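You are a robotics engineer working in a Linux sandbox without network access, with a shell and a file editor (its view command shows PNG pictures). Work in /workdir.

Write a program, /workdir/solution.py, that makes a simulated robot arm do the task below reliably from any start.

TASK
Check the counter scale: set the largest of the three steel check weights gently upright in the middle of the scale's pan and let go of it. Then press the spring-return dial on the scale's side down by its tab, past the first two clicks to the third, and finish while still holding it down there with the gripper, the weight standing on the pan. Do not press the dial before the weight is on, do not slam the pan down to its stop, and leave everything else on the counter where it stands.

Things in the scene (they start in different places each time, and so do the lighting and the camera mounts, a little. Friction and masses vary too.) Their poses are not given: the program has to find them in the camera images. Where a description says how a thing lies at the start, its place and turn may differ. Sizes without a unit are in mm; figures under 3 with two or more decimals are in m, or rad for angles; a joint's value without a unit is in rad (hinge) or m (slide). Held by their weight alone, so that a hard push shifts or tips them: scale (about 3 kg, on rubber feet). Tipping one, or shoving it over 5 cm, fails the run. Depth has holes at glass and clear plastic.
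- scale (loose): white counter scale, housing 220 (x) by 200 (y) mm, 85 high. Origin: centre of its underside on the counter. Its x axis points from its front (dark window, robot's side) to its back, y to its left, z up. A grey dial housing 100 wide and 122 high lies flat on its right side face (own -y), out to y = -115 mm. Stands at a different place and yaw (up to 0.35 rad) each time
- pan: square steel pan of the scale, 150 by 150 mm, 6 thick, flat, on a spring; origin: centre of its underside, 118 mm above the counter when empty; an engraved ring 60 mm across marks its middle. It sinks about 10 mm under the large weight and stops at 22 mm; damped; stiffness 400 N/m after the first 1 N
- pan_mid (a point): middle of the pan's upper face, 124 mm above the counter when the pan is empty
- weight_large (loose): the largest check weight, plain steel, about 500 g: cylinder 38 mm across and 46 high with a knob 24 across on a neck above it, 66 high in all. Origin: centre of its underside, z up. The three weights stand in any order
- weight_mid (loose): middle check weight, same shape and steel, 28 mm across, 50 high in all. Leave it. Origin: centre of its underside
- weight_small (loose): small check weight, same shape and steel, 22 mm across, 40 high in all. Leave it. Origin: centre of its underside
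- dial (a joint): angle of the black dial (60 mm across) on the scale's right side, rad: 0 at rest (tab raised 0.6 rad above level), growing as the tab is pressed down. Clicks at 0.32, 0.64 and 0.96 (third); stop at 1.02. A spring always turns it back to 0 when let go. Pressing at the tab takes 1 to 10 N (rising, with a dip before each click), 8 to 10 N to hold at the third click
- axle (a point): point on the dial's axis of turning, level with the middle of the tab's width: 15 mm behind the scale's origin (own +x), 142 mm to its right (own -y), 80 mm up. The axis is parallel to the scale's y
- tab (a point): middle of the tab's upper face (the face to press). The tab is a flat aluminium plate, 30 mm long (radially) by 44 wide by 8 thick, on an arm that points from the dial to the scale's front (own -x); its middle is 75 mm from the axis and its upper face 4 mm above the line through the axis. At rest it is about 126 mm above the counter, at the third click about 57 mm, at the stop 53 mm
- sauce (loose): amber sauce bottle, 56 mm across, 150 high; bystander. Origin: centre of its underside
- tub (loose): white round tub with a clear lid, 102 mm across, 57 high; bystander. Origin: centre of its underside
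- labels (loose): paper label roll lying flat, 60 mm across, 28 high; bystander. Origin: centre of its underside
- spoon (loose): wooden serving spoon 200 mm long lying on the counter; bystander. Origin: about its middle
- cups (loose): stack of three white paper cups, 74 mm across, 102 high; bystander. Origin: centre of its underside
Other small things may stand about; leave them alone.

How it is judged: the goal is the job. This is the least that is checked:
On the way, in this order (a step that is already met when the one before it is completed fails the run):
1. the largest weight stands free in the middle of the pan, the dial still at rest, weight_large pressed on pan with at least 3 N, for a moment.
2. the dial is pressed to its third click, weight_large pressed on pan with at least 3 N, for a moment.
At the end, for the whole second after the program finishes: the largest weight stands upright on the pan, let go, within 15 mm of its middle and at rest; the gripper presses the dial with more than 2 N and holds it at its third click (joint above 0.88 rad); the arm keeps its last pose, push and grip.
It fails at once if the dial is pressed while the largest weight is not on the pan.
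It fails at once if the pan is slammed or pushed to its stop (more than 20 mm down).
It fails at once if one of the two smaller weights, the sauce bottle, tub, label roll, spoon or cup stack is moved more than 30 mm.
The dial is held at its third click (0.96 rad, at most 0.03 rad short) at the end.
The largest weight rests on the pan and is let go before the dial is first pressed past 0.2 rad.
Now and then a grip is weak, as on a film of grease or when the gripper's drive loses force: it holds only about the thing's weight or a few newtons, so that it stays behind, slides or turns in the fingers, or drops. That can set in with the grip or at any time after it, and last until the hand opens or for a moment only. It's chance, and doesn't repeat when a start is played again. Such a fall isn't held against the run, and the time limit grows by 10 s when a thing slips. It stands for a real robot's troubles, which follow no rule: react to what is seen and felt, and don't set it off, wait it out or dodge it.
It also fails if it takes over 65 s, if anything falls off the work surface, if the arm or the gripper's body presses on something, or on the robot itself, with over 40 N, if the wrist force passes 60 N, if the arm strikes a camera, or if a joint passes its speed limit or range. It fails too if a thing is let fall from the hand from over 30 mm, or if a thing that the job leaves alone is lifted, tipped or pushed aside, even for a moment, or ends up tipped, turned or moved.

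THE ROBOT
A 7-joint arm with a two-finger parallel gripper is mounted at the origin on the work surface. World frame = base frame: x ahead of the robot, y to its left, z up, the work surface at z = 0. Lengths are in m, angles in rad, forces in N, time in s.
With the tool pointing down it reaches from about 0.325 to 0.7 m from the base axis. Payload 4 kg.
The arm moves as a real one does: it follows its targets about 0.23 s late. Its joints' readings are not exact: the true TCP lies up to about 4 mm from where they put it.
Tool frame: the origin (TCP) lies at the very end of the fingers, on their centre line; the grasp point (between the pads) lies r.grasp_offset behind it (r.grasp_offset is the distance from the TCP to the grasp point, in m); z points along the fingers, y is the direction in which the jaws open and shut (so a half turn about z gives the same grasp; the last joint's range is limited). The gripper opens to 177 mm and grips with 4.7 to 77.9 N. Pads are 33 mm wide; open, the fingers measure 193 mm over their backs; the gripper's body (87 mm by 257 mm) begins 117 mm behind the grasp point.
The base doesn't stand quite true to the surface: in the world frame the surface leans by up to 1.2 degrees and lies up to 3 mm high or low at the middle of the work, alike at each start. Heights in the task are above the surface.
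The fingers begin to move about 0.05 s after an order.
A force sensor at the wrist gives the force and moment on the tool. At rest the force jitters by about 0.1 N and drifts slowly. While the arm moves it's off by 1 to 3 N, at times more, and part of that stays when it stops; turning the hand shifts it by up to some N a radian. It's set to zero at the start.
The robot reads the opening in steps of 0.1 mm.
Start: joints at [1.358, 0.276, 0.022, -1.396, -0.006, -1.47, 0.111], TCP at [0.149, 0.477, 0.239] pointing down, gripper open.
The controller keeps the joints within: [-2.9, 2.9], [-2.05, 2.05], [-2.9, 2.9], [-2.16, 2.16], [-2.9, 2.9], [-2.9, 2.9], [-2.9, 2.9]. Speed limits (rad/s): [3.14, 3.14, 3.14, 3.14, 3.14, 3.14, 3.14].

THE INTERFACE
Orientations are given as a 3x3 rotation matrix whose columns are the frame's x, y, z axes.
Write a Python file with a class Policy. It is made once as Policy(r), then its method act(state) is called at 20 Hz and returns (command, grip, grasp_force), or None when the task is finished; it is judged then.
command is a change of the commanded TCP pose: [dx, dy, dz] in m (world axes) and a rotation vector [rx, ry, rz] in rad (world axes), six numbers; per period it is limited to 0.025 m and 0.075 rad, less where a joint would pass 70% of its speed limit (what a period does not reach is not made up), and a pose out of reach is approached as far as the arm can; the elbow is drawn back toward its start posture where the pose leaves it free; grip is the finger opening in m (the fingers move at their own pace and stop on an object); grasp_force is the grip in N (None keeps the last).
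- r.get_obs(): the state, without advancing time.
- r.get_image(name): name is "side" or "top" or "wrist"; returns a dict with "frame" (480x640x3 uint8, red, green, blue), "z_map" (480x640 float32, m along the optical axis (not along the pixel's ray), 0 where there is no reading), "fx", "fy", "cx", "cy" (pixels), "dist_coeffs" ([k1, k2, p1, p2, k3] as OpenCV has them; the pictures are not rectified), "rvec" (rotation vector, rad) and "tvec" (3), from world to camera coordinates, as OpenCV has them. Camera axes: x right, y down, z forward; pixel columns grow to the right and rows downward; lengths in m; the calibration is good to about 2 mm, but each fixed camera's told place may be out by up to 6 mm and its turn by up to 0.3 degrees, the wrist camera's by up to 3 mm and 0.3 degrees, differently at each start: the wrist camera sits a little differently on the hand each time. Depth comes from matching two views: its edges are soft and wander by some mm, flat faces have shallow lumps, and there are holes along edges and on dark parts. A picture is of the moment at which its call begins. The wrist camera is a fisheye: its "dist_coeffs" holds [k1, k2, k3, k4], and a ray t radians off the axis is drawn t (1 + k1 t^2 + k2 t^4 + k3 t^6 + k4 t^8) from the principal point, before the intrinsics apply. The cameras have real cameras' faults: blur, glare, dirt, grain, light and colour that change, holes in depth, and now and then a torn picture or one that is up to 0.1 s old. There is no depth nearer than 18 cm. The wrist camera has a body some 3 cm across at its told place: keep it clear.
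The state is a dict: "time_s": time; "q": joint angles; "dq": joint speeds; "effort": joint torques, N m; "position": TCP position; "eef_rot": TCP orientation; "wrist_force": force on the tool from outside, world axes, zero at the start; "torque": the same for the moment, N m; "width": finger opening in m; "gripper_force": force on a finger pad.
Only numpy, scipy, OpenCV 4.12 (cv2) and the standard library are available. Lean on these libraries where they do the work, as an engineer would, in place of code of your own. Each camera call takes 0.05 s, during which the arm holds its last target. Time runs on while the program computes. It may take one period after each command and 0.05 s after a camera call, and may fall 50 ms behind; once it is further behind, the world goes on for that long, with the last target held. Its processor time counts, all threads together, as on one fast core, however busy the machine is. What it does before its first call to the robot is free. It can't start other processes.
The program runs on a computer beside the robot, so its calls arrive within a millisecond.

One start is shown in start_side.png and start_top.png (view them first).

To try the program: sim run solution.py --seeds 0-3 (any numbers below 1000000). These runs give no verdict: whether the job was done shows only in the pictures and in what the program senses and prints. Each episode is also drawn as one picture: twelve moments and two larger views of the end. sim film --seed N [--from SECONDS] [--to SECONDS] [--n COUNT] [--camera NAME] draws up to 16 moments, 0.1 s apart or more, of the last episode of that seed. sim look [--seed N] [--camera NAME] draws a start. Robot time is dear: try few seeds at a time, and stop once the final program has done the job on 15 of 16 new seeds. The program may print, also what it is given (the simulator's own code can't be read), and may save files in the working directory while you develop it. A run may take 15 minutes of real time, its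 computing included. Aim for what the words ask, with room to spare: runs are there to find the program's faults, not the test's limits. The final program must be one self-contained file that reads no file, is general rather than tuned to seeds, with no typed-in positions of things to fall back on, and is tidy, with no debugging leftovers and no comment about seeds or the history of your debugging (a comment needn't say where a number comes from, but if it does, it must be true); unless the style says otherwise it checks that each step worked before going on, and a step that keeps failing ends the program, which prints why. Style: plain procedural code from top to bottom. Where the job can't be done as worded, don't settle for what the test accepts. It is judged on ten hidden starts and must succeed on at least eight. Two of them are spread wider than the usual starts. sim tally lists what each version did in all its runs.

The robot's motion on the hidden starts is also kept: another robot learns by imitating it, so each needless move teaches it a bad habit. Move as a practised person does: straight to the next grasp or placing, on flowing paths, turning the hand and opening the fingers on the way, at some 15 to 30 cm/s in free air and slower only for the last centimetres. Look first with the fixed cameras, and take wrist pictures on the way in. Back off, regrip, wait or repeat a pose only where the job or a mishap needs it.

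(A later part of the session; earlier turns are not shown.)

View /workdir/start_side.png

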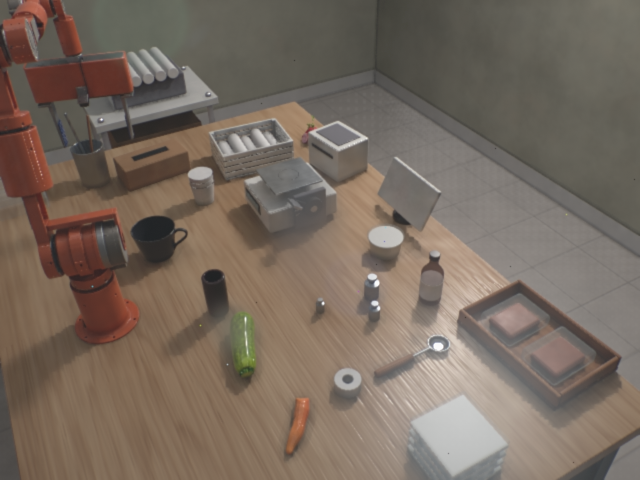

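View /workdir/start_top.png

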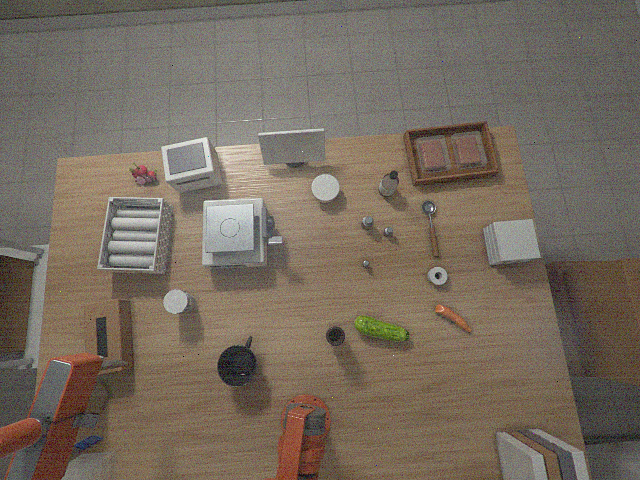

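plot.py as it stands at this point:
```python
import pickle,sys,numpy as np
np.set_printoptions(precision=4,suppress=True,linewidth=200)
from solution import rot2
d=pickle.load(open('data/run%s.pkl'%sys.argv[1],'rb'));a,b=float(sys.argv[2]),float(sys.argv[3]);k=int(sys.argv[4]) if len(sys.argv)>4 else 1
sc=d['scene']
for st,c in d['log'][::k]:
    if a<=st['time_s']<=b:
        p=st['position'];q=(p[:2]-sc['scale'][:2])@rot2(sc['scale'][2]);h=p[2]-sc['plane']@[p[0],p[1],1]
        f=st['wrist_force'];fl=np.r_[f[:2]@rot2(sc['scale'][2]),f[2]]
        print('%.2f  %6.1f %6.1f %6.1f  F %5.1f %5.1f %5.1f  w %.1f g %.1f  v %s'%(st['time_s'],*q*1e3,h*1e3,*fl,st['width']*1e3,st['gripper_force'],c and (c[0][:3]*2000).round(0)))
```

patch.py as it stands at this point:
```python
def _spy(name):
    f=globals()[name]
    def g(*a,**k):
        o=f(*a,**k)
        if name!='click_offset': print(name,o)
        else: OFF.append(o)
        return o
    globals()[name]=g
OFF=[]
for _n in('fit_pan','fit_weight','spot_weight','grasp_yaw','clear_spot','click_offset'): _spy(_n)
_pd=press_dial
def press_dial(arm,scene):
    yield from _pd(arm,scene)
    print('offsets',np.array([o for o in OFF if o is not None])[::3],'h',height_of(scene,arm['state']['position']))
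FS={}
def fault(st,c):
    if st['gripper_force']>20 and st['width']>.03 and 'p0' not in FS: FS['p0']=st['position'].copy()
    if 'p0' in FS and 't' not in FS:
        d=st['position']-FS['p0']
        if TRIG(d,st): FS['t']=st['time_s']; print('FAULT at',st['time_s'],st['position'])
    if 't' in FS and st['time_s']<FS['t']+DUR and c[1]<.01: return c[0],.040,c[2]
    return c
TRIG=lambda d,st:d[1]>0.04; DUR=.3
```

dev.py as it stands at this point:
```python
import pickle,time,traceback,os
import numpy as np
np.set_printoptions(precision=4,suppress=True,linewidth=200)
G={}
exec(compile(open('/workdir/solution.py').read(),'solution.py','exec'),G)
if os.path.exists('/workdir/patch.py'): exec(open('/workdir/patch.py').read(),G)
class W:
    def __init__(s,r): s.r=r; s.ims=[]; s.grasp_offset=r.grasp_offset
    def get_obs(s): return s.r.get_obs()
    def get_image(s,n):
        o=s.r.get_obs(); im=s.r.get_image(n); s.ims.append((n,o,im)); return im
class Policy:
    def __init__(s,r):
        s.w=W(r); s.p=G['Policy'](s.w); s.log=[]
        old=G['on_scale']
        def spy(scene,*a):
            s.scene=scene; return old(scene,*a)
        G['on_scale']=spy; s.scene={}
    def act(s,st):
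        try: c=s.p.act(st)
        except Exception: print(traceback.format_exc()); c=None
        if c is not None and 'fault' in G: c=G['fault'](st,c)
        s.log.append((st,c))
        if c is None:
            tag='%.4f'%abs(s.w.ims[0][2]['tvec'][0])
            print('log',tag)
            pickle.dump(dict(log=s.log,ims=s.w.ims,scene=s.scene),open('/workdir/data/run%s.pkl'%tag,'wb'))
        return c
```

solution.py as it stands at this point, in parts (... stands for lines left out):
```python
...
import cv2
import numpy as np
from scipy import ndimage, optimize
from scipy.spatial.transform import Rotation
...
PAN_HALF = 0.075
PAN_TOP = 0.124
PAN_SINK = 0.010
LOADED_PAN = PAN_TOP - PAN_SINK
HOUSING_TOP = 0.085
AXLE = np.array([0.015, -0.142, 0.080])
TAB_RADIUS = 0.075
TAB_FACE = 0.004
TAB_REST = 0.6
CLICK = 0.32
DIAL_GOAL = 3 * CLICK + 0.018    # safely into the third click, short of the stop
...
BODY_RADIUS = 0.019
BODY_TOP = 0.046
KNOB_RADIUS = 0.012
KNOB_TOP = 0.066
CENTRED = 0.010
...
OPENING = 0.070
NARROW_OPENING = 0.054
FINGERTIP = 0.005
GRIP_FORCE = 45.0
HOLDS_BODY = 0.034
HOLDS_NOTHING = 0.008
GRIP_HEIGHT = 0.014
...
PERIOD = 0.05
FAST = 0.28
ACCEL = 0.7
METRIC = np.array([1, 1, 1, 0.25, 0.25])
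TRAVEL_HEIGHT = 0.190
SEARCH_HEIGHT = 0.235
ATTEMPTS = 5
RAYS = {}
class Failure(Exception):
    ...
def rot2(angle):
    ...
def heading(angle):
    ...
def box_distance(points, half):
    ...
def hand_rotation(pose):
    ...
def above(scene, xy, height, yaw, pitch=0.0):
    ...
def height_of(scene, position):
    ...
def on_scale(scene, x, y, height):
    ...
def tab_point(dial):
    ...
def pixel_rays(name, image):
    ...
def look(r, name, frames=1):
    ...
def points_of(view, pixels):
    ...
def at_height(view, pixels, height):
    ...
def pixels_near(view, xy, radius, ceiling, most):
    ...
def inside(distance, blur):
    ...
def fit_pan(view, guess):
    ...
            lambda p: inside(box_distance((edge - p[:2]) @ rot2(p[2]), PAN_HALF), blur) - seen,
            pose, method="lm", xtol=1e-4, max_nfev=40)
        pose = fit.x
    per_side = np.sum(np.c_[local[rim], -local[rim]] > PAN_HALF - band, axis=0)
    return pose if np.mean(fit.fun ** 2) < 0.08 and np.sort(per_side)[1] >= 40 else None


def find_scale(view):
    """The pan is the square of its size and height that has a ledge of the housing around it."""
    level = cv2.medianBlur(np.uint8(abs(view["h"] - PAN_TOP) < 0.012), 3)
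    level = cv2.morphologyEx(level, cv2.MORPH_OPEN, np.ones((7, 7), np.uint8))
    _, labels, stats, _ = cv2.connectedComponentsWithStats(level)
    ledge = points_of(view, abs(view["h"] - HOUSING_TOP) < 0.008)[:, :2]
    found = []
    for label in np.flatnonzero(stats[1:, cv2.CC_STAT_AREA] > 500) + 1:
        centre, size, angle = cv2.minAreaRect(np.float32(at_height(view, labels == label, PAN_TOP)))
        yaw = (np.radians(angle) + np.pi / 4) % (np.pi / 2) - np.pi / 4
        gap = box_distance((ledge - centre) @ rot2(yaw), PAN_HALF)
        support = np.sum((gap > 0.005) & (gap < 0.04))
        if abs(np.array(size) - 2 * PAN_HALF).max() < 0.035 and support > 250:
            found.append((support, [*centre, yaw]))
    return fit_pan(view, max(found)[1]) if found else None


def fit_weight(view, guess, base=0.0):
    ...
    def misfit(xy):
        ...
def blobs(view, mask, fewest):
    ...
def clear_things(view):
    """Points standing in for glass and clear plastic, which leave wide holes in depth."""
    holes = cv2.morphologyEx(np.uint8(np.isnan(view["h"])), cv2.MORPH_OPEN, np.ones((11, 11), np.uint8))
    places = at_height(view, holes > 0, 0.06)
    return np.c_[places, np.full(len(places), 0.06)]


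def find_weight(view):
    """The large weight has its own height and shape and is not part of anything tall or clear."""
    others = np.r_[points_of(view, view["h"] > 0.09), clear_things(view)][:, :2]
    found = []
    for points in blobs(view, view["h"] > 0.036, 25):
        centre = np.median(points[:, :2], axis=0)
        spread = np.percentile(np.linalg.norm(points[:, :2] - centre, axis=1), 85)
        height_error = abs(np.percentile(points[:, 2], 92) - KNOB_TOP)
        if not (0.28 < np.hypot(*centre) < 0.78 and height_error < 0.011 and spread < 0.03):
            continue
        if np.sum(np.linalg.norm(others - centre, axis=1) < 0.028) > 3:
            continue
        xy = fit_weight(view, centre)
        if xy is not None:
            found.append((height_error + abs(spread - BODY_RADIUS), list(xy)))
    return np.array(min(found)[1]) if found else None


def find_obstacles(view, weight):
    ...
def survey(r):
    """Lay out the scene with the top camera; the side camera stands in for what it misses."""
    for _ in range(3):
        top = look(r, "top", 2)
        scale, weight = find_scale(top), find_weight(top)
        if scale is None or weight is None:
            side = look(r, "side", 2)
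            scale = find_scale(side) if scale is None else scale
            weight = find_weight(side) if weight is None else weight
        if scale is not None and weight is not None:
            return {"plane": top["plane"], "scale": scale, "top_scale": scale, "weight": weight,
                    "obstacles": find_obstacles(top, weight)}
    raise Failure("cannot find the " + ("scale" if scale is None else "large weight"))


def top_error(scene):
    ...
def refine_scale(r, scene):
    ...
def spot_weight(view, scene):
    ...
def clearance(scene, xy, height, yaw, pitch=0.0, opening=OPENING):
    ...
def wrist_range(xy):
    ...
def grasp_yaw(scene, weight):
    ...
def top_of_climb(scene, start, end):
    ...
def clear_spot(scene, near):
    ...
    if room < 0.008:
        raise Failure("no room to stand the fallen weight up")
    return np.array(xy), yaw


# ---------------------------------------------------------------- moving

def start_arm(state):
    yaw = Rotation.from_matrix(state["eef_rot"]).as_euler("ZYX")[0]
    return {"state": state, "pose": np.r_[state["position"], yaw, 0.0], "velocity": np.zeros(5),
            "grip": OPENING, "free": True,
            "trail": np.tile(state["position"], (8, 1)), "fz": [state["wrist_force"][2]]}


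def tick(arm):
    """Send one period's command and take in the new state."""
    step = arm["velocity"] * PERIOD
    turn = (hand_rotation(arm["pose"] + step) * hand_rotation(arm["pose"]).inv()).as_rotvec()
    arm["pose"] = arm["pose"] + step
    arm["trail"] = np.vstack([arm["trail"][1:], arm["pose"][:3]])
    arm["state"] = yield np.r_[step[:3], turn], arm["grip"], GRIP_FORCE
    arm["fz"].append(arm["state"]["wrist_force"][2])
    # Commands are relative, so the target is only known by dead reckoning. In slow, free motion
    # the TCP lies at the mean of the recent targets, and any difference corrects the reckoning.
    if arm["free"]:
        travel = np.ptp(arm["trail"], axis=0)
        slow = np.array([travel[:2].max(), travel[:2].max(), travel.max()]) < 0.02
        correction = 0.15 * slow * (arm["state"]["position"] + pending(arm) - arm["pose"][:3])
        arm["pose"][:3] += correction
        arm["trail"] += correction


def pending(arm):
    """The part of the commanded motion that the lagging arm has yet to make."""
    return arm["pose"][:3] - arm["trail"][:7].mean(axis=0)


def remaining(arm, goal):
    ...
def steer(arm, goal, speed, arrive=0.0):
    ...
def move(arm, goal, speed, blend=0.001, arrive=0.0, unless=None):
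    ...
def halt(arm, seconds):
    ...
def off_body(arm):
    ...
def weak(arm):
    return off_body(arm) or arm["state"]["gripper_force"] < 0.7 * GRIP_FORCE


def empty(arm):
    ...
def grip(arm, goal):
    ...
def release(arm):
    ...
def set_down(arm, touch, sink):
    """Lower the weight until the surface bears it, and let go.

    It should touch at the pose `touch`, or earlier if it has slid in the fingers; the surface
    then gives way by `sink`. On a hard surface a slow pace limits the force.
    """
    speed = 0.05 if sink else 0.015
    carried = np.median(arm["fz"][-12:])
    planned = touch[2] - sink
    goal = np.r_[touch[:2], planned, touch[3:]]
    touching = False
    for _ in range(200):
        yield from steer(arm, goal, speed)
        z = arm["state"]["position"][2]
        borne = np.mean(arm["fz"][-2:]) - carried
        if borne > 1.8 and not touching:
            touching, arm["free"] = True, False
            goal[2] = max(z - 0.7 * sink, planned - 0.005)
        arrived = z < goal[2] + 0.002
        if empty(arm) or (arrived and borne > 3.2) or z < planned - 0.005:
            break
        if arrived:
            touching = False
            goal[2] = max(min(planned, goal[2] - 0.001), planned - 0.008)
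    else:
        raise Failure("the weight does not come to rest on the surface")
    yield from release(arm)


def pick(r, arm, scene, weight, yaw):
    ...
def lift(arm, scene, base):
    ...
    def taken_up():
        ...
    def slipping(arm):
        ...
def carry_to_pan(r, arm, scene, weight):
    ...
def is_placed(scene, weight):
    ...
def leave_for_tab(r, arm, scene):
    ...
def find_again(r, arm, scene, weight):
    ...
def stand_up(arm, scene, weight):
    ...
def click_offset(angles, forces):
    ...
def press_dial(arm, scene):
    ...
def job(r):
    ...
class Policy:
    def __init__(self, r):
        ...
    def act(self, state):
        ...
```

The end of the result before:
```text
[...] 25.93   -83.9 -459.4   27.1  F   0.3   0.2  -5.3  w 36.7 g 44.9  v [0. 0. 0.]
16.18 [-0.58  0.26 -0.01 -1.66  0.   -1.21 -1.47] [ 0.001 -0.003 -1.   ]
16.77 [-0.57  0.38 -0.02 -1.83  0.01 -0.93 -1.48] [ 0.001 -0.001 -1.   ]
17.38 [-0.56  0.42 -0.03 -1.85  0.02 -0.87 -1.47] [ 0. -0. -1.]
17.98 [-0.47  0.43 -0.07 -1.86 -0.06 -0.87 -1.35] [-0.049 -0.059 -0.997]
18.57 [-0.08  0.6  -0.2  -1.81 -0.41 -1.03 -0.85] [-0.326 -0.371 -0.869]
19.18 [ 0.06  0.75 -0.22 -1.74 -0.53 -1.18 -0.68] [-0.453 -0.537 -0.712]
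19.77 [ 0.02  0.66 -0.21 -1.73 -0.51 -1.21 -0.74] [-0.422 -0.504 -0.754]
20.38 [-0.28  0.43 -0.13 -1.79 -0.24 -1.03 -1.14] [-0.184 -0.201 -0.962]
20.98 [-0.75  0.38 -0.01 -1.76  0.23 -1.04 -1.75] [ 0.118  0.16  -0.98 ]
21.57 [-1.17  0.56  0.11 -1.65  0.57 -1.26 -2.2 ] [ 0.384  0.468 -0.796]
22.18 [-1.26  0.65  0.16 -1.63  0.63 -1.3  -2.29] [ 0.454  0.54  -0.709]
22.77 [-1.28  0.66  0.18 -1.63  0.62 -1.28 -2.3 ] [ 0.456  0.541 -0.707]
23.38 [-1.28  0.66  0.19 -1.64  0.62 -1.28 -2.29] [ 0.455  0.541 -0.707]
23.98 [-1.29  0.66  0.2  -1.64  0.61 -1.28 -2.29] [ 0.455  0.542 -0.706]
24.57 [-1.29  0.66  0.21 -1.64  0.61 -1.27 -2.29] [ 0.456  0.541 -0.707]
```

```bash
cd /workdir; python3 - <<'E'
s=open('solution.py').read()
def rep(a,b):
    global s
    assert s.count(a)==1,a
    s=s.replace(a,b)
rep('''    return {"state": state, "pose": np.r_[state["position"], yaw, 0.0], "velocity": np.zeros(5),
            "grip": OPENING, "free": True,
            "trail": np.tile(state["position"], (8, 1)), "fz": [state["wrist_force"][2]]}
''','''    pose = np.r_[state["position"], yaw, 0.0]
    return {"state": state, "pose": pose, "velocity": np.zeros(5), "trail": np.tile(pose, (8, 1)),
            "grip": OPENING, "free": True, "fz": [state["wrist_force"][2]], "unloaded": 0.0}
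''')
rep('''def start_arm(state):
''','''def start_arm(state):
    """The arm's record: its target pose and recent ones, whether it is free of contact, the
    history of the upward wrist force, and that force with the hand empty."""
''')
rep('arm["trail"][1:], arm["pose"][:3]]','arm["trail"][1:], arm["pose"]]')
rep('''        travel = np.ptp(arm["trail"], axis=0)
        slow = np.array([travel[:2].max(), travel[:2].max(), travel.max()]) < 0.02
''','''        travel = np.ptp(arm["trail"], axis=0) * METRIC
        sideways = np.delete(travel, 2).max()
        slow = np.array([sideways, sideways, travel.max()]) < 0.02
''')
rep('arm["trail"] += correction','arm["trail"][:, :3] += correction')
rep('arm["trail"][:7].mean','arm["trail"][:7, :3].mean')
rep('''    for _ in range(200):
        yield from steer(arm, goal, speed)
''','''    for _ in range(200):
        arm["free"] = not touching
        yield from steer(arm, goal, speed)
''')
rep('touching, arm["free"] = True, False','touching = True')
open('solution.py','w').write(s)
E
t(){ (cat patch0.py patch_fault.py; echo "$1") > patch.py; echo "=== $1"; sim run dev.py --seeds $2 | grep -v "offsets\|grasp_yaw\|fit_pan"; }
t 'TRIG=lambda d,st:d[1]>0.05; DUR=.04' 19
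t 'TRIG=lambda d,st:d[1]>0.04; DUR=.3' 3,11
t 'TRIG=lambda d,st:d[2]>0.01; DUR=.09' 18
```

```text
=== TRIG=lambda d,st:d[1]>0.05; DUR=.04
seed 19: ran (37.53 s, 0.23 s of it while the program computed)
  peaks (forces smoothed over 0.04 s; joint_speed as a share of its limit): {'wrist_N': 10.68, 'joint_speed': 0.35}
  printed:
    fit_weight [ 0.5205 -0.2021]
    fit_weight [ 0.5112 -0.2031]
    fit_weight [ 0.5114 -0.2031]
    FAULT at 6.15 [ 0.5242 -0.1486  0.1695]
    The weight is not on the middle of the pan yet: looking for it.
    spot_weight {'xy': array([ 0.6105, -0.1038], dtype=float32), 'base': 0.0, 'knob': np.float64(1.7875109761498118)}
    spot_weight {'xy': array([ 0.5984, -0.1127], dtype=float32), 'base': 0.0, 'knob': np.float64(-0.2871619197188216)}
    spot_weight {'xy': array([ 0.5983, -0.1117], dtype=float32), 'base': 0.0, 'knob': np.float64(-0.18615179949607957)}
    clear_spot (array([ 0.3595, -0.3028]), np.float64(0.8707963267948965))
    The weight is not on the middle of the pan yet: looking for it.
    fit_weight [ 0.355  -0.3014]
    fit_weight [ 0.3544 -0.302 ]
    fit_weight [ 0.3544 -0.3023]
    fit_weight [0.582  0.1068]
    Done: the weight is on the pan and the dial is held at 0.97 rad with 7.6 N.
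    log 0.0715
seed 19 drawn, picture: /workdir/pics/film_41_19.png
1 run
=== TRIG=lambda d,st:d[1]>0.04; DUR=.3
seed 3: ran (37.16 s, 0.21 s of it while the program computed)
  peaks (forces smoothed over 0.04 s; joint_speed as a share of its limit): {'wrist_N': 9.75, 'joint_speed': 0.36}
  printed:
    fit_weight [ 0.5033 -0.3185]
    fit_weight [ 0.4994 -0.3142]
    fit_weight [ 0.4993 -0.3145]
    FAULT at 6.45 [ 0.5128 -0.265   0.1484]
    The weight is not on the middle of the pan yet: looking for it.
    spot_weight None
    fit_weight None
    fit_weight None
    fit_weight None
    spot_weight {'xy': array([ 0.5953, -0.1937], dtype=float32), 'base': 0.0, 'knob': np.float64(-0.014363263360456227)}
    spot_weight {'xy': array([ 0.5917, -0.1846], dtype=float32), 'base': 0.0, 'knob': np.float64(0.42088353068260664)}
    spot_weight {'xy': array([ 0.5921, -0.1846], dtype=float32), 'base': 0.0, 'knob': np.float64(0.475475877012718)}
    clear_spot (array([ 0.3595, -0.3028]), np.float64(0.8707963267948965))
    The weight is not on the middle of the pan yet: looking for it.
    fit_weight [ 0.356  -0.3019]
    fit_weight [ 0.3564 -0.3023]
    fit_weight [ 0.3567 -0.3029]
    fit_weight [0.6071 0.0679]
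    Done: the weight is on the pan and the dial is held at 0.97 rad with 7.3 N.
    log 0.0741
seed 11: ran (43.04 s, 0.19 s of it while the program computed)
  peaks (forces smoothed over 0.04 s; joint_speed as a share of its limit): {'wrist_N': 11.53, 'joint_speed': 0.36}
  printed:
    fit_weight [ 0.5773 -0.3637]
    fit_weight [ 0.5813 -0.3606]
    fit_weight [ 0.5812 -0.3607]
    FAULT at 6.75 [ 0.5737 -0.3126  0.1415]
    The weight is not on the middle of the pan yet: looking for it.
    spot_weight None
    fit_weight None
    spot_weight {'xy': array([ 0.5298, -0.2305], dtype=float32), 'base': 0.0, 'knob': np.float64(2.444295479210578)}
    spot_weight {'xy': array([ 0.5294, -0.2221], dtype=float32), 'base': 0.0, 'knob': np.float64(2.29818168330638)}
    spot_weight {'xy': array([ 0.5302, -0.2226], dtype=float32), 'base': 0.0, 'knob': np.float64(2.162563477584901)}
    clear_spot (array([ 0.4704, -0.3218]), np.float64(0.9707963267948965))
    The weight is not on the middle of the pan yet: looking for it.
    fit_weight [ 0.47   -0.3211]
    fit_weight [ 0.4707 -0.3217]
    fit_weight [ 0.4711 -0.3214]
    The weight is not on the middle of the pan yet: looking for it.
    fit_weight [ 0.4693 -0.3207]
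    fit_weight [ 0.4696 -0.3206]
    fit_weight [ 0.4693 -0.3206]
    fit_weight [0.4822 0.258 ]
    Done: the weight is on the pan and the dial is held at 0.97 rad with 7.4 N.
    log 0.0986
seed 3 drawn, picture: /workdir/pics/film_43_3.png
seed 11 drawn, picture: /workdir/pics/film_43_11.png
2 run
=== TRIG=lambda d,st:d[2]>0.01; DUR=.09
seed 18: ran (17.85 s)
  peaks (forces smoothed over 0.04 s; joint_speed as a share of its limit): {'wrist_N': 10.04, 'joint_speed': 0.22}
  printed:
    fit_weight [ 0.5945 -0.2495]
    fit_weight [ 0.5884 -0.2508]
    fit_weight [ 0.5886 -0.2508]
    FAULT at 5.75 [ 0.5837 -0.2488  0.0383]
    The weight is not on the middle of the pan yet: looking for it.
    fit_weight [ 0.5899 -0.2506]
    fit_weight [ 0.5897 -0.2509]
    fit_weight [ 0.5898 -0.2508]
    fit_weight [0.5172 0.0585]
    Done: the weight is on the pan and the dial is held at 0.97 rad with 7.0 N.
    log 0.0765
seed 18 drawn, picture: /workdir/pics/film_44_18.png
1 run
```

```bash
cd /workdir; python3 plot.py 0.0986 27.5 33 | awk '$10+0<69' | head -50; echo; python3 plot.py 0.0765 5.7 8.5 2; cat patch0.py > patch.py; python3 - <<'E'
import pickle,numpy as np
from solution import *
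d=pickle.load(open('data/run0.0765.pkl','rb'))
E
```

View /workdir/pics/film_43_11.png

```text
29.84   172.0 -552.3   16.5  F   0.1   0.2   0.3  w 65.7 g 0.0  v [0. 0. 0.]
29.89   172.1 -552.4   16.0  F  -0.1  -0.1   0.3  w 57.7 g 0.0  v [0. 0. 0.]
29.94   172.1 -552.4   15.8  F  -0.1  -0.1   0.4  w 48.3 g 0.0  v [0. 0. 0.]
29.99   172.1 -552.4   15.8  F  -0.1  -0.0   0.6  w 38.6 g 0.0  v [0. 0. 0.]
30.04   172.0 -552.4   15.8  F   0.0  -0.0   0.5  w 37.2 g 45.0  v [-0.  0.  4.]
30.09   172.0 -552.4   15.8  F   0.1   0.0   0.6  w 37.2 g 45.0  v [-0.  0.  7.]
30.14   172.0 -552.4   15.8  F  -0.0  -0.1   0.3  w 37.2 g 45.0  v [-0.  0. 11.]
30.19   172.0 -552.4   15.8  F  -0.2  -0.0   0.1  w 37.2 g 38.3  v [-0.  0. 14.]
30.24   171.9 -552.3   15.8  F   1.3  -0.7  -1.3  w 37.4 g 27.7  v [-0.  0. 11.]
30.29   170.5 -551.9   16.6  F   0.1  -0.3  -3.0  w 37.4 g 26.6  v [-0.  0.  7.]
30.34   169.2 -551.6   19.6  F  -0.5  -0.8  -0.5  w 41.7 g 0.0  v [-0.  0.  4.]
30.39   168.7 -551.7   24.2  F  -0.6   0.8   0.4  w 49.8 g 0.0  v [-0.  0.  0.]
30.44   169.8 -552.1   29.0  F  -0.7  -0.2   0.6  w 59.0 g 0.0  v [0. 0. 0.]
30.49   170.8 -552.3   33.3  F  -0.5   0.3  -0.2  w 66.2 g 0.0  v [0. 0. 0.]
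30.54   171.4 -552.3   36.5  F   0.6   0.8   0.9  w 68.7 g 0.0  v [0. 0. 0.]
32.74   169.8 -552.1   16.9  F  -0.1  -0.0  -0.1  w 65.7 g 0.0  v [-0.  0.  1.]
32.79   169.9 -552.1   16.3  F  -0.1  -0.2   0.1  w 57.7 g 0.0  v [-0.  0.  0.]
32.84   170.0 -552.2   16.2  F   0.0  -0.0   0.2  w 48.3 g 0.0  v [-0.  0.  0.]
32.89   169.9 -552.2   16.2  F  -0.1  -0.0   0.4  w 38.6 g 0.0  v [-0.  0.  0.]
32.94   170.1 -552.2   16.2  F   0.2   0.1   0.3  w 37.1 g 45.0  v [-0.  0.  4.]
32.99   170.1 -552.2   16.2  F   0.2  -0.0   0.2  w 37.1 g 45.0  v [-0.  0.  7.]

5.75   149.3 -273.0   33.3  F  -0.2  -0.0  -6.5  w 37.1 g 45.0  v [-0. -0. 22.]
5.85   153.1 -273.6   52.1  F  -0.6   0.1   0.6  w 38.9 g 0.0  v [-1.  6. 20.]
5.95   154.6 -273.6   72.9  F   0.2   0.2   0.6  w 35.5 g 0.0  v [-3. 12. 18.]
6.05   153.1 -271.1   92.8  F   0.5   1.8  -0.5  w 18.3 g 0.0  v [-1.  6. 16.]
6.15   149.9 -266.9  111.9  F  -0.4  -0.6   0.6  w 3.0 g 0.0  v [-0.  2. 12.]
6.25   146.7 -261.3  129.7  F  -0.8   1.5  -0.7  w 5.4 g 0.0  v [-0.  1.  5.]
6.35   144.3 -257.1  144.8  F  -0.9   0.1   0.2  w 22.6 g 0.0  v [0. 0. 0.]
6.45   142.8 -254.5  155.2  F  -0.2   0.4   1.2  w 42.5 g 0.0  v [0. 0. 0.]
6.55   142.0 -252.9  160.6  F   0.2  -0.1   0.4  w 62.1 g 0.0  v [0. 0. 0.]
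6.65   141.6 -251.2  163.1  F   0.5  -0.1   0.2  w 69.0 g 0.0  v [ 0. -1. -3.]
6.80   141.5 -250.3  164.6  F  -0.0   0.4   0.1  w 70.0 g 0.0  v [  1.  -4. -10.]
6.90   141.7 -250.9  164.5  F   0.0   0.3  -0.5  w 70.0 g 0.0  v [  2.  -6. -14.]
7.00   144.1 -253.1  163.0  F  -0.2   0.0   1.5  w 70.0 g 0.0  v [  2.  -6. -14.]
7.10   146.3 -256.5  153.1  F   0.1   0.6  -0.3  w 70.0 g 0.0  v [  1.  -6. -14.]
7.20   148.6 -260.9  140.1  F  -0.3   0.9   0.7  w 70.0 g 0.0  v [  1.  -3. -14.]
7.35   152.0 -267.6  121.1  F   1.1   0.3  -0.9  w 70.0 g 0.0  v [ -0.  -0. -15.]
7.45   153.9 -270.4  109.8  F   0.5   1.0   0.9  w 70.0 g 0.0  v [  0.   0. -15.]
7.60   154.8 -272.1   91.6  F   0.2   0.5  -0.1  w 70.0 g 0.0  v [  0.  -0. -12.]
7.70   155.3 -272.6   80.3  F   0.0   0.5  -0.1  w 70.0 g 0.0  v [  0.  -0. -12.]
7.80   155.4 -272.7   68.2  F   0.4   1.0   0.1  w 70.0 g 0.0  v [  0.  -0. -12.]
7.90   155.5 -272.8   56.0  F   0.9   0.2  -0.2  w 70.0 g 0.0  v [  0.  -0. -11.]
8.00   155.5 -272.9   44.0  F   0.8   0.1  -0.4  w 70.0 g 0.0  v [ 0. -0. -5.]
8.10   155.4 -273.0   32.9  F   0.0   0.6  -0.2  w 70.0 g 0.0  v [ 0. -0. -1.]
8.20   155.3 -273.1   24.8  F  -0.0   0.4  -0.1  w 70.0 g 0.0  v [ 0. -0. -1.]
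8.30   155.5 -273.2   20.2  F   0.2  -0.1  -0.2  w 70.0 g 0.0  v [0. 0. 2.]
8.40   155.6 -273.3   17.9  F   0.3  -0.3  -0.2  w 65.7 g 0.0  v [0. 0. 0.]
8.50   155.7 -273.3   17.1  F   0.5   0.2   0.1  w 48.3 g 0.0  v [0. 0. 0.]
```

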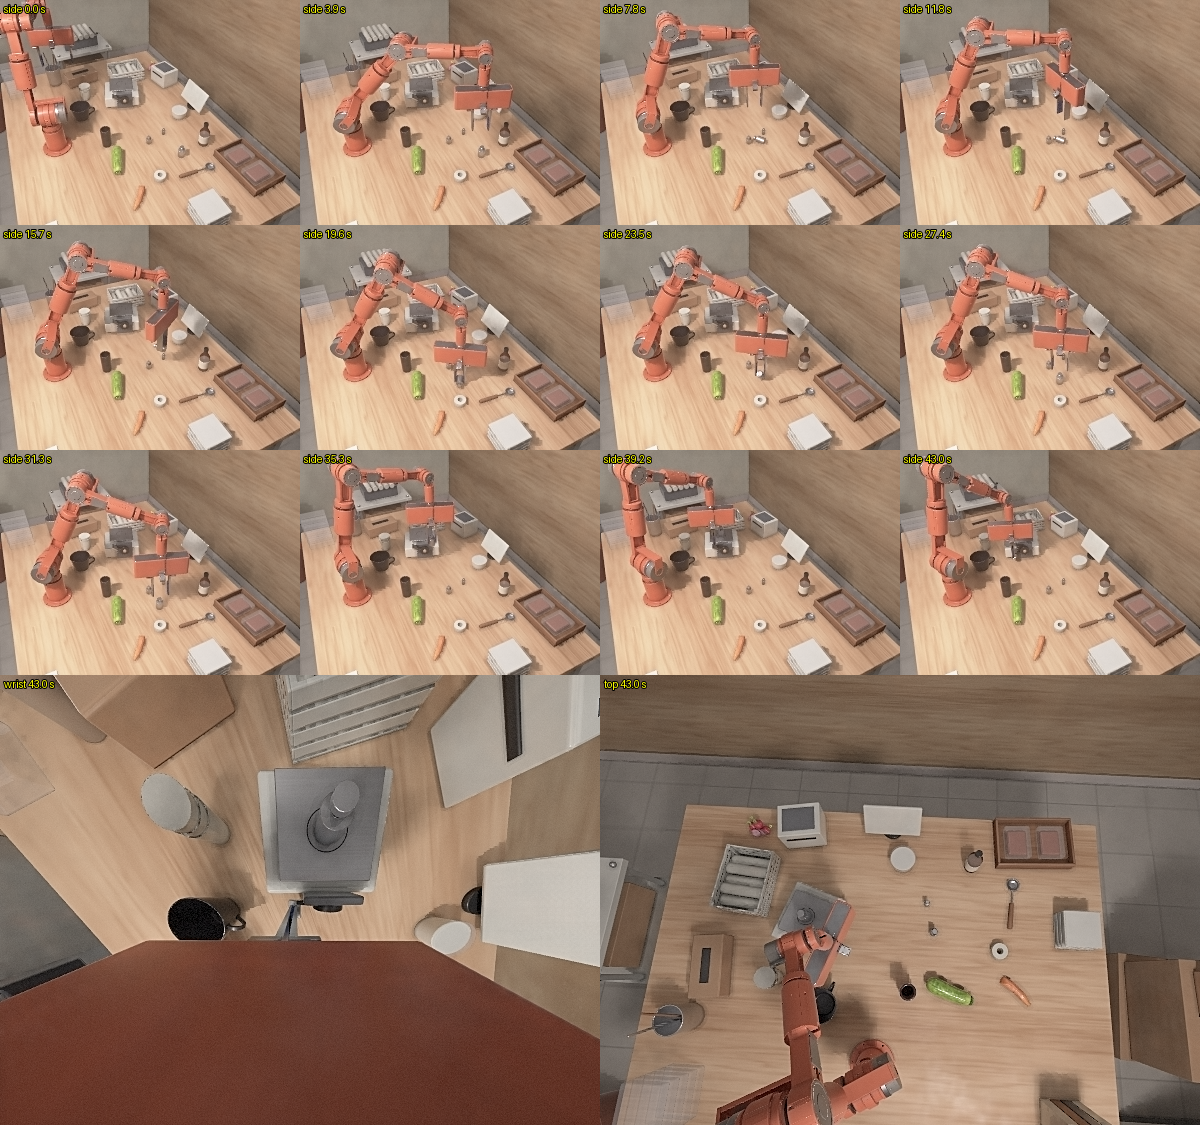

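```bash
cd /workdir; sed -i 's/< 0.7 \* GRIP_FORCE/< 0.85 * GRIP_FORCE/' solution.py
t(){ (cat patch0.py patch_fault.py; echo "$1") > patch.py; echo "=== $1"; sim run dev.py --seeds $2 | grep -v "offsets\|grasp_yaw\|fit_pan"; }
t 'TRIG=lambda d,st:d[1]>0.3; DUR=.3' 12
cat > lookonly.py <<'E'
import numpy as np
G={}
exec(open('/workdir/solution.py').read(),G)
np.set_printoptions(precision=3,suppress=True)
class Policy:
    def __init__(s,r): s.r=r
    def act(s,st):
        sc=G['survey'](s.r);t=s.r.get_obs()['time_s'];w={'xy':sc['weight'],'base':0.}
        y=G['grasp_yaw'](sc,w);side=G['look'](s.r,'side',2);w2=G['find_weight'](side);s2=G['find_scale'](side)
        print('R t',round(t,2),sc['scale'],w['xy'],'yaw %.2f room %.3f'%(y,G['clearance'](sc,w['xy'],.014,y)),'side dw',None if w2 is None else w2-w['xy'],'ds',None if s2 is None else s2-sc['scale'])
E
sim run lookonly.py --seeds 100-139 | grep -v "^seed\|peaks\|printed"
```

```text
=== TRIG=lambda d,st:d[1]>0.3; DUR=.3
seed 12: ran (13.05 s)
  peaks (forces smoothed over 0.04 s; joint_speed as a share of its limit): {'wrist_N': 10.15, 'joint_speed': 0.29}
  printed:
    fit_weight [ 0.5318 -0.1065]
    fit_weight [ 0.5273 -0.1077]
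    fit_weight [ 0.5277 -0.1077]
    FAULT at 7.05 [0.5878 0.1977 0.19  ]
    fit_weight [0.5915 0.2341]
    Done: the weight is on the pan and the dial is held at 0.97 rad with 6.7 N.
    log 0.0398
seed 12 drawn, picture: /workdir/pics/film_45_12.png
1 run
    R t 0.1 [ 0.642  0.059 -0.333] [ 0.642 -0.245] yaw 1.62 room 0.021 side dw [-0.002  0.006] ds [-0.005  0.004  0.053]
    R t 0.1 [0.674 0.05  0.067] [ 0.434 -0.427] yaw 0.72 room 0.025 side dw [-0.003 -0.005] ds [-0.002 -0.007 -0.043]
    R t 0.1 [ 0.674  0.118 -0.145] [ 0.561 -0.235] yaw 0.38 room 0.022 side dw [-0.008 -0.011] ds [-0.004 -0.014  0.009]
    R t 0.1 [0.467 0.196 0.244] [ 0.509 -0.241] yaw 1.18 room 0.024 side dw [-0.013 -0.006] ds [-0.013 -0.007  0.024]
    R t 0.1 [ 0.614  0.223 -0.254] [ 0.593 -0.221] yaw 1.26 room 0.028 side dw [-0.004  0.002] ds [-0.004 -0.001 -0.001]
    R t 0.1 [0.657 0.212 0.001] [ 0.484 -0.394] yaw 1.66 room 0.014 side dw [-0.009 -0.02 ] ds [-0.014 -0.026  0.005]
    R t 0.1 [ 0.597  0.083 -0.022] [ 0.638 -0.145] yaw 1.76 room 0.017 side dw [0.008 0.001] ds [-0.002 -0.003  0.03 ]
    R t 0.1 [0.647 0.133 0.17 ] [ 0.454 -0.256] yaw 1.71 room 0.069 side dw [-0.001  0.008] ds [-0.008  0.    -0.029]
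    R t 0.1 [ 0.603  0.054 -0.102] [ 0.482 -0.307] yaw 1.65 room 0.025 side dw [0.008 0.006] ds [ 0.001  0.001 -0.012]
    R t 0.1 [ 0.696  0.08  -0.134] [ 0.455 -0.133] yaw 1.46 room 0.035 side dw [0.003 0.017] ds [-0.     0.011  0.033]
    R t 0.1 [ 0.644  0.059 -0.001] [ 0.498 -0.252] yaw 1.51 room 0.028 side dw [ 0.018 -0.003] ds [ 0.013 -0.011  0.003]
    R t 0.1 [0.505 0.162 0.116] [ 0.528 -0.314] yaw 1.68 room 0.034 side dw [0.009 0.01 ] ds [ 0.004  0.007 -0.044]
    R t 0.1 [ 0.618  0.151 -0.324] [ 0.535 -0.135] yaw 1.25 room 0.044 side dw [-0.    -0.007] ds [ 0.003 -0.017 -0.03 ]
    R t 0.1 [0.498 0.062 0.074] [ 0.595 -0.311] yaw 1.02 room 0.027 side dw [-0.007 -0.002] ds [-0.011 -0.006  0.004]
    R t 0.1 [0.657 0.088 0.126] [ 0.611 -0.239] yaw 1.73 room 0.031 side dw [0.007 0.01 ] ds [0.003 0.006 0.052]
    R t 0.1 [0.506 0.057 0.227] [ 0.502 -0.385] yaw 1.09 room 0.022 side dw [ 0.007 -0.002] ds [-0.001 -0.012 -0.012]
    R t 0.1 [0.655 0.148 0.316] [ 0.602 -0.278] yaw 1.91 room 0.038 side dw [0.01  0.002] ds [ 0.002 -0.005 -0.007]
    R t 0.1 [ 0.567  0.07  -0.102] [ 0.543 -0.122] yaw 1.88 room 0.013 side dw [ 0.009 -0.002] ds [ 0.005 -0.008 -0.009]
    R t 0.1 [ 0.539  0.086 -0.188] [ 0.504 -0.435] yaw 1.51 room 0.015 side dw [ 0.006 -0.006] ds [ 0.005 -0.015 -0.012]
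    R t 0.1 [ 0.631  0.079 -0.252] [ 0.394 -0.148] yaw 1.26 room 0.035 side dw [0.006 0.01 ] ds [0.003 0.001 0.004]
    R t 0.1 [0.606 0.038 0.121] [ 0.711 -0.117] yaw 2.18 room 0.008 side dw [-0.006  0.012] ds [-0.008  0.006 -0.031]
    R t 0.1 [0.553 0.052 0.063] [ 0.441 -0.208] yaw 1.42 room 0.027 side dw [0.002 0.008] ds [-0.005  0.002  0.073]
    R t 0.1 [ 0.687  0.053 -0.2  ] [ 0.445 -0.251] yaw 1.35 room 0.031 side dw [ 0.014 -0.002] ds [ 0.013 -0.001 -0.004]
    R t 0.1 [ 0.498  0.1   -0.224] [ 0.385 -0.23 ] yaw 1.32 room 0.037 side dw [ 0.    -0.003] ds [ 0.    -0.012  0.025]
    R t 0.1 [0.55  0.17  0.147] [ 0.484 -0.289] yaw 1.68 room 0.055 side dw [-0.016  0.007] ds [-0.017 -0.002  0.044]
    R t 0.1 [ 0.59   0.172 -0.224] [ 0.63  -0.199] yaw -0.13 room 0.023 side dw [0.007 0.008] ds [ 0.004 -0.005  0.013]
    R t 0.1 [0.582 0.153 0.338] [ 0.525 -0.152] yaw 1.94 room 0.057 side dw [-0.003  0.002] ds [-0.006 -0.004 -0.033]
    R t 0.2 [0.589 0.054 0.269] [ 0.518 -0.134] yaw 0.77 room 0.024 side dw [ 0.001 -0.001] ds [ 0.001 -0.007  0.014]
    R t 0.1 [ 0.522  0.224 -0.056] [ 0.499 -0.138] yaw 1.47 room 0.085 side dw [-0.006  0.   ] ds [-0.005 -0.004  0.035]
    R t 0.1 [0.577 0.173 0.284] [ 0.498 -0.174] yaw 1.88 room 0.061 side dw [-0.003 -0.009] ds [-0.005 -0.016  0.062]
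    R t 0.1 [ 0.571  0.034 -0.068] [ 0.633 -0.286] yaw -0.24 room 0.014 side dw [-0.001 -0.006] ds [-0.003 -0.011 -0.001]
    R t 0.1 [ 0.613  0.037 -0.244] [ 0.397 -0.252] yaw 1.29 room 0.045 side dw [0.003 0.005] ds [ 0.    -0.005 -0.037]
    R t 0.1 [0.471 0.193 0.248] [ 0.679 -0.101] yaw 0.63 room 0.024 side dw [-0.01   0.001] ds [-0.009 -0.001  0.013]
    R t 0.1 [0.648 0.14  0.043] [ 0.522 -0.276] yaw 1.61 room 0.035 side dw [-0.003 -0.011] ds [-0.006 -0.015  0.018]
    R t 0.1 [0.62  0.122 0.2  ] [ 0.352 -0.281] yaw 1.67 room 0.062 side dw [0.008 0.003] ds [ 0.008 -0.005 -0.026]
    R t 0.1 [0.512 0.021 0.351] [ 0.555 -0.323] yaw 1.81 room 0.012 side dw [0.    0.012] ds [ 0.     0.001 -0.044]
    R t 0.1 [ 0.619 -0.001 -0.099] [ 0.516 -0.218] yaw 1.46 room 0.024 side dw [ 0.    -0.007] ds [-0.001 -0.017  0.009]
    R t 0.1 [0.558 0.11  0.108] [ 0.515 -0.309] yaw 1.68 room 0.044 side dw [ 0.006 -0.007] ds [ 0.003 -0.011 -0.012]
    R t 0.1 [0.612 0.082 0.294] [ 0.683 -0.167] yaw 0.06 room 0.018 side dw [-0.004  0.004] ds [-0.007 -0.003  0.044]
    R t 0.1 [ 0.602  0.104 -0.282] [ 0.555 -0.194] yaw 1.28 room 0.029 side dw [-0.005  0.005] ds [-0.006 -0.001 -0.003]
40 run
```

```bash
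cd /workdir; python3 - <<'E'
s=open('solution.py').read()
a='''            scale = find_scale(side) if scale is None else scale
            weight = find_weight(side) if weight is None else weight
'''
assert a in s
s=s.replace(a,'''            side_scale, side_weight = find_scale(side), find_weight(side)
            scale = side_scale if scale is None else scale
            if weight is None and side_weight is not None and side_scale is not None:
                weight = side_weight + scale[:2] - side_scale[:2]
''')
open('solution.py','w').write(s)
s=open('dev.py').read()
s=s.replace("        try: c=","        if not s.log: s.before=s.w.r.get_image('side')['frame']\n        try: c=").replace("scene=s.scene)","scene=s.scene,before=s.before,after=s.w.r.get_image('side')['frame'])")
open('dev.py','w').write(s)
E
cat > diff.py <<'E'
import pickle,sys,cv2,numpy as np
o=[]
for t in sys.argv[1:]:
    d=pickle.load(open(f'data/run{t}.pkl','rb'));a,b=[cv2.cvtColor(d[k],cv2.COLOR_RGB2GRAY)[150:400,200:480].astype(float) for k in('before','after')]
    a*=150/a.mean();b*=150/b.mean()
    o.append(cv2.resize(np.uint8(np.clip(np.dstack([b,b,a]),0,255)),None,fx=2,fy=2,interpolation=cv2.INTER_CUBIC))
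while len(o)%3:o.append(o[0]*0)
cv2.imwrite('pics/d.png',np.vstack([np.hstack(o[i:i+3]) for i in range(0,len(o),3)]))
E
cp patch0.py patch.py; sim run dev.py --seeds 105,117,120,127,130,135 > out.txt; grep -v offsets out.txt; python3 diff.py $(awk '/ log /{print $2}' out.txt)
```

View /workdir/pics/d.png

```text
seed 105: ran (16.0 s)
  peaks (forces smoothed over 0.04 s; joint_speed as a share of its limit): {'wrist_N': 10.25, 'joint_speed': 0.31}
  printed:
    fit_pan [ 0.6571  0.2122 -0.0007]
    fit_weight [ 0.4829 -0.3935]
    grasp_yaw 1.0562077134694134
    fit_pan [0.6425 0.2075 0.019 ]
    fit_weight [ 0.4764 -0.4028]
    fit_weight [ 0.4765 -0.403 ]
    fit_pan [0.645  0.2068 0.0124]
    fit_weight [0.6459 0.2082]
    Done: the weight is on the pan and the dial is held at 0.97 rad with 8.0 N.
    log 0.0759
seed 117: ran (14.15 s)
  peaks (forces smoothed over 0.04 s; joint_speed as a share of its limit): {'wrist_N': 9.56, 'joint_speed': 0.32}
  printed:
    fit_pan [ 0.5666  0.0707 -0.1065]
    fit_weight [ 0.542  -0.1215]
    grasp_yaw 1.9994899441104361
    fit_pan [ 0.563   0.0698 -0.0898]
    fit_weight [ 0.5414 -0.1253]
    fit_weight [ 0.5418 -0.125 ]
    fit_pan [ 0.5632  0.0697 -0.0902]
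    fit_weight [0.5625 0.0722]
    Done: the weight is on the pan and the dial is held at 0.97 rad with 8.8 N.
    log 0.0453
seed 120: ran (14.4 s)
  peaks (forces smoothed over 0.04 s; joint_speed as a share of its limit): {'wrist_N': 9.36, 'joint_speed': 0.3}
  printed:
    fit_pan [0.6057 0.0379 0.1141]
    fit_weight [ 0.7111 -0.1165]
    grasp_yaw 2.177629446356999
    fit_pan [0.5993 0.0459 0.1129]
    fit_weight [ 0.7063 -0.1084]
    fit_weight [ 0.7064 -0.1083]
    fit_pan [0.5996 0.0461 0.1117]
    fit_weight [0.597  0.0492]
    Done: the weight is on the pan and the dial is held at 0.97 rad with 8.5 N.
    log 0.0358
seed 127: ran (14.45 s)
  peaks (forces smoothed over 0.04 s; joint_speed as a share of its limit): {'wrist_N': 9.71, 'joint_speed': 0.22}
  printed:
    fit_pan [0.5895 0.0542 0.2757]
    fit_weight [ 0.5221 -0.1291]
    grasp_yaw 0.7775805469025723
    fit_pan [0.5825 0.0561 0.2912]
    fit_weight [ 0.5152 -0.1279]
    fit_weight [ 0.5153 -0.1283]
    fit_pan [0.5829 0.0545 0.293 ]
    fit_weight [0.5806 0.0555]
    Done: the weight is on the pan and the dial is held at 0.97 rad with 8.0 N.
    log 0.0563
seed 130: ran (16.2 s)
  peaks (forces smoothed over 0.04 s; joint_speed as a share of its limit): {'wrist_N': 9.58, 'joint_speed': 0.25}
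  printed:
    fit_pan [ 0.5707  0.0332 -0.0697]
    fit_weight [ 0.6332 -0.2864]
    grasp_yaw -0.24482521551181735
    fit_pan [ 0.5651  0.0297 -0.0571]
    fit_weight [ 0.6263 -0.2872]
    fit_weight [ 0.6263 -0.2878]
    fit_pan [ 0.5666  0.0287 -0.0529]
    fit_weight [0.5683 0.0325]
    Done: the weight is on the pan and the dial is held at 0.97 rad with 8.2 N.
    log 0.0910
seed 135: ran (14.75 s)
  peaks (forces smoothed over 0.04 s; joint_speed as a share of its limit): {'wrist_N': 9.37, 'joint_speed': 0.3}
  printed:
    fit_pan [0.5123 0.0213 0.3491]
    fit_weight [ 0.5548 -0.3216]
    grasp_yaw 1.4546557188224227
    fit_pan [0.5087 0.0264 0.3444]
    fit_weight [ 0.552  -0.3146]
    fit_weight [ 0.5519 -0.3151]
    fit_pan [0.5095 0.0254 0.3465]
    fit_weight [0.5074 0.0264]
    Done: the weight is on the pan and the dial is held at 0.97 rad with 8.5 N.
    log 0.0717
seed 105 drawn, picture: /workdir/pics/film_91_105.png
seed 117 drawn, picture: /workdir/pics/film_91_117.png
seed 120 drawn, picture: /workdir/pics/film_91_120.png
seed 127 drawn, picture: /workdir/pics/film_91_127.png
seed 130 drawn, picture: /workdir/pics/film_91_130.png
seed 135 drawn, picture: /workdir/pics/film_91_135.png
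6 run
```

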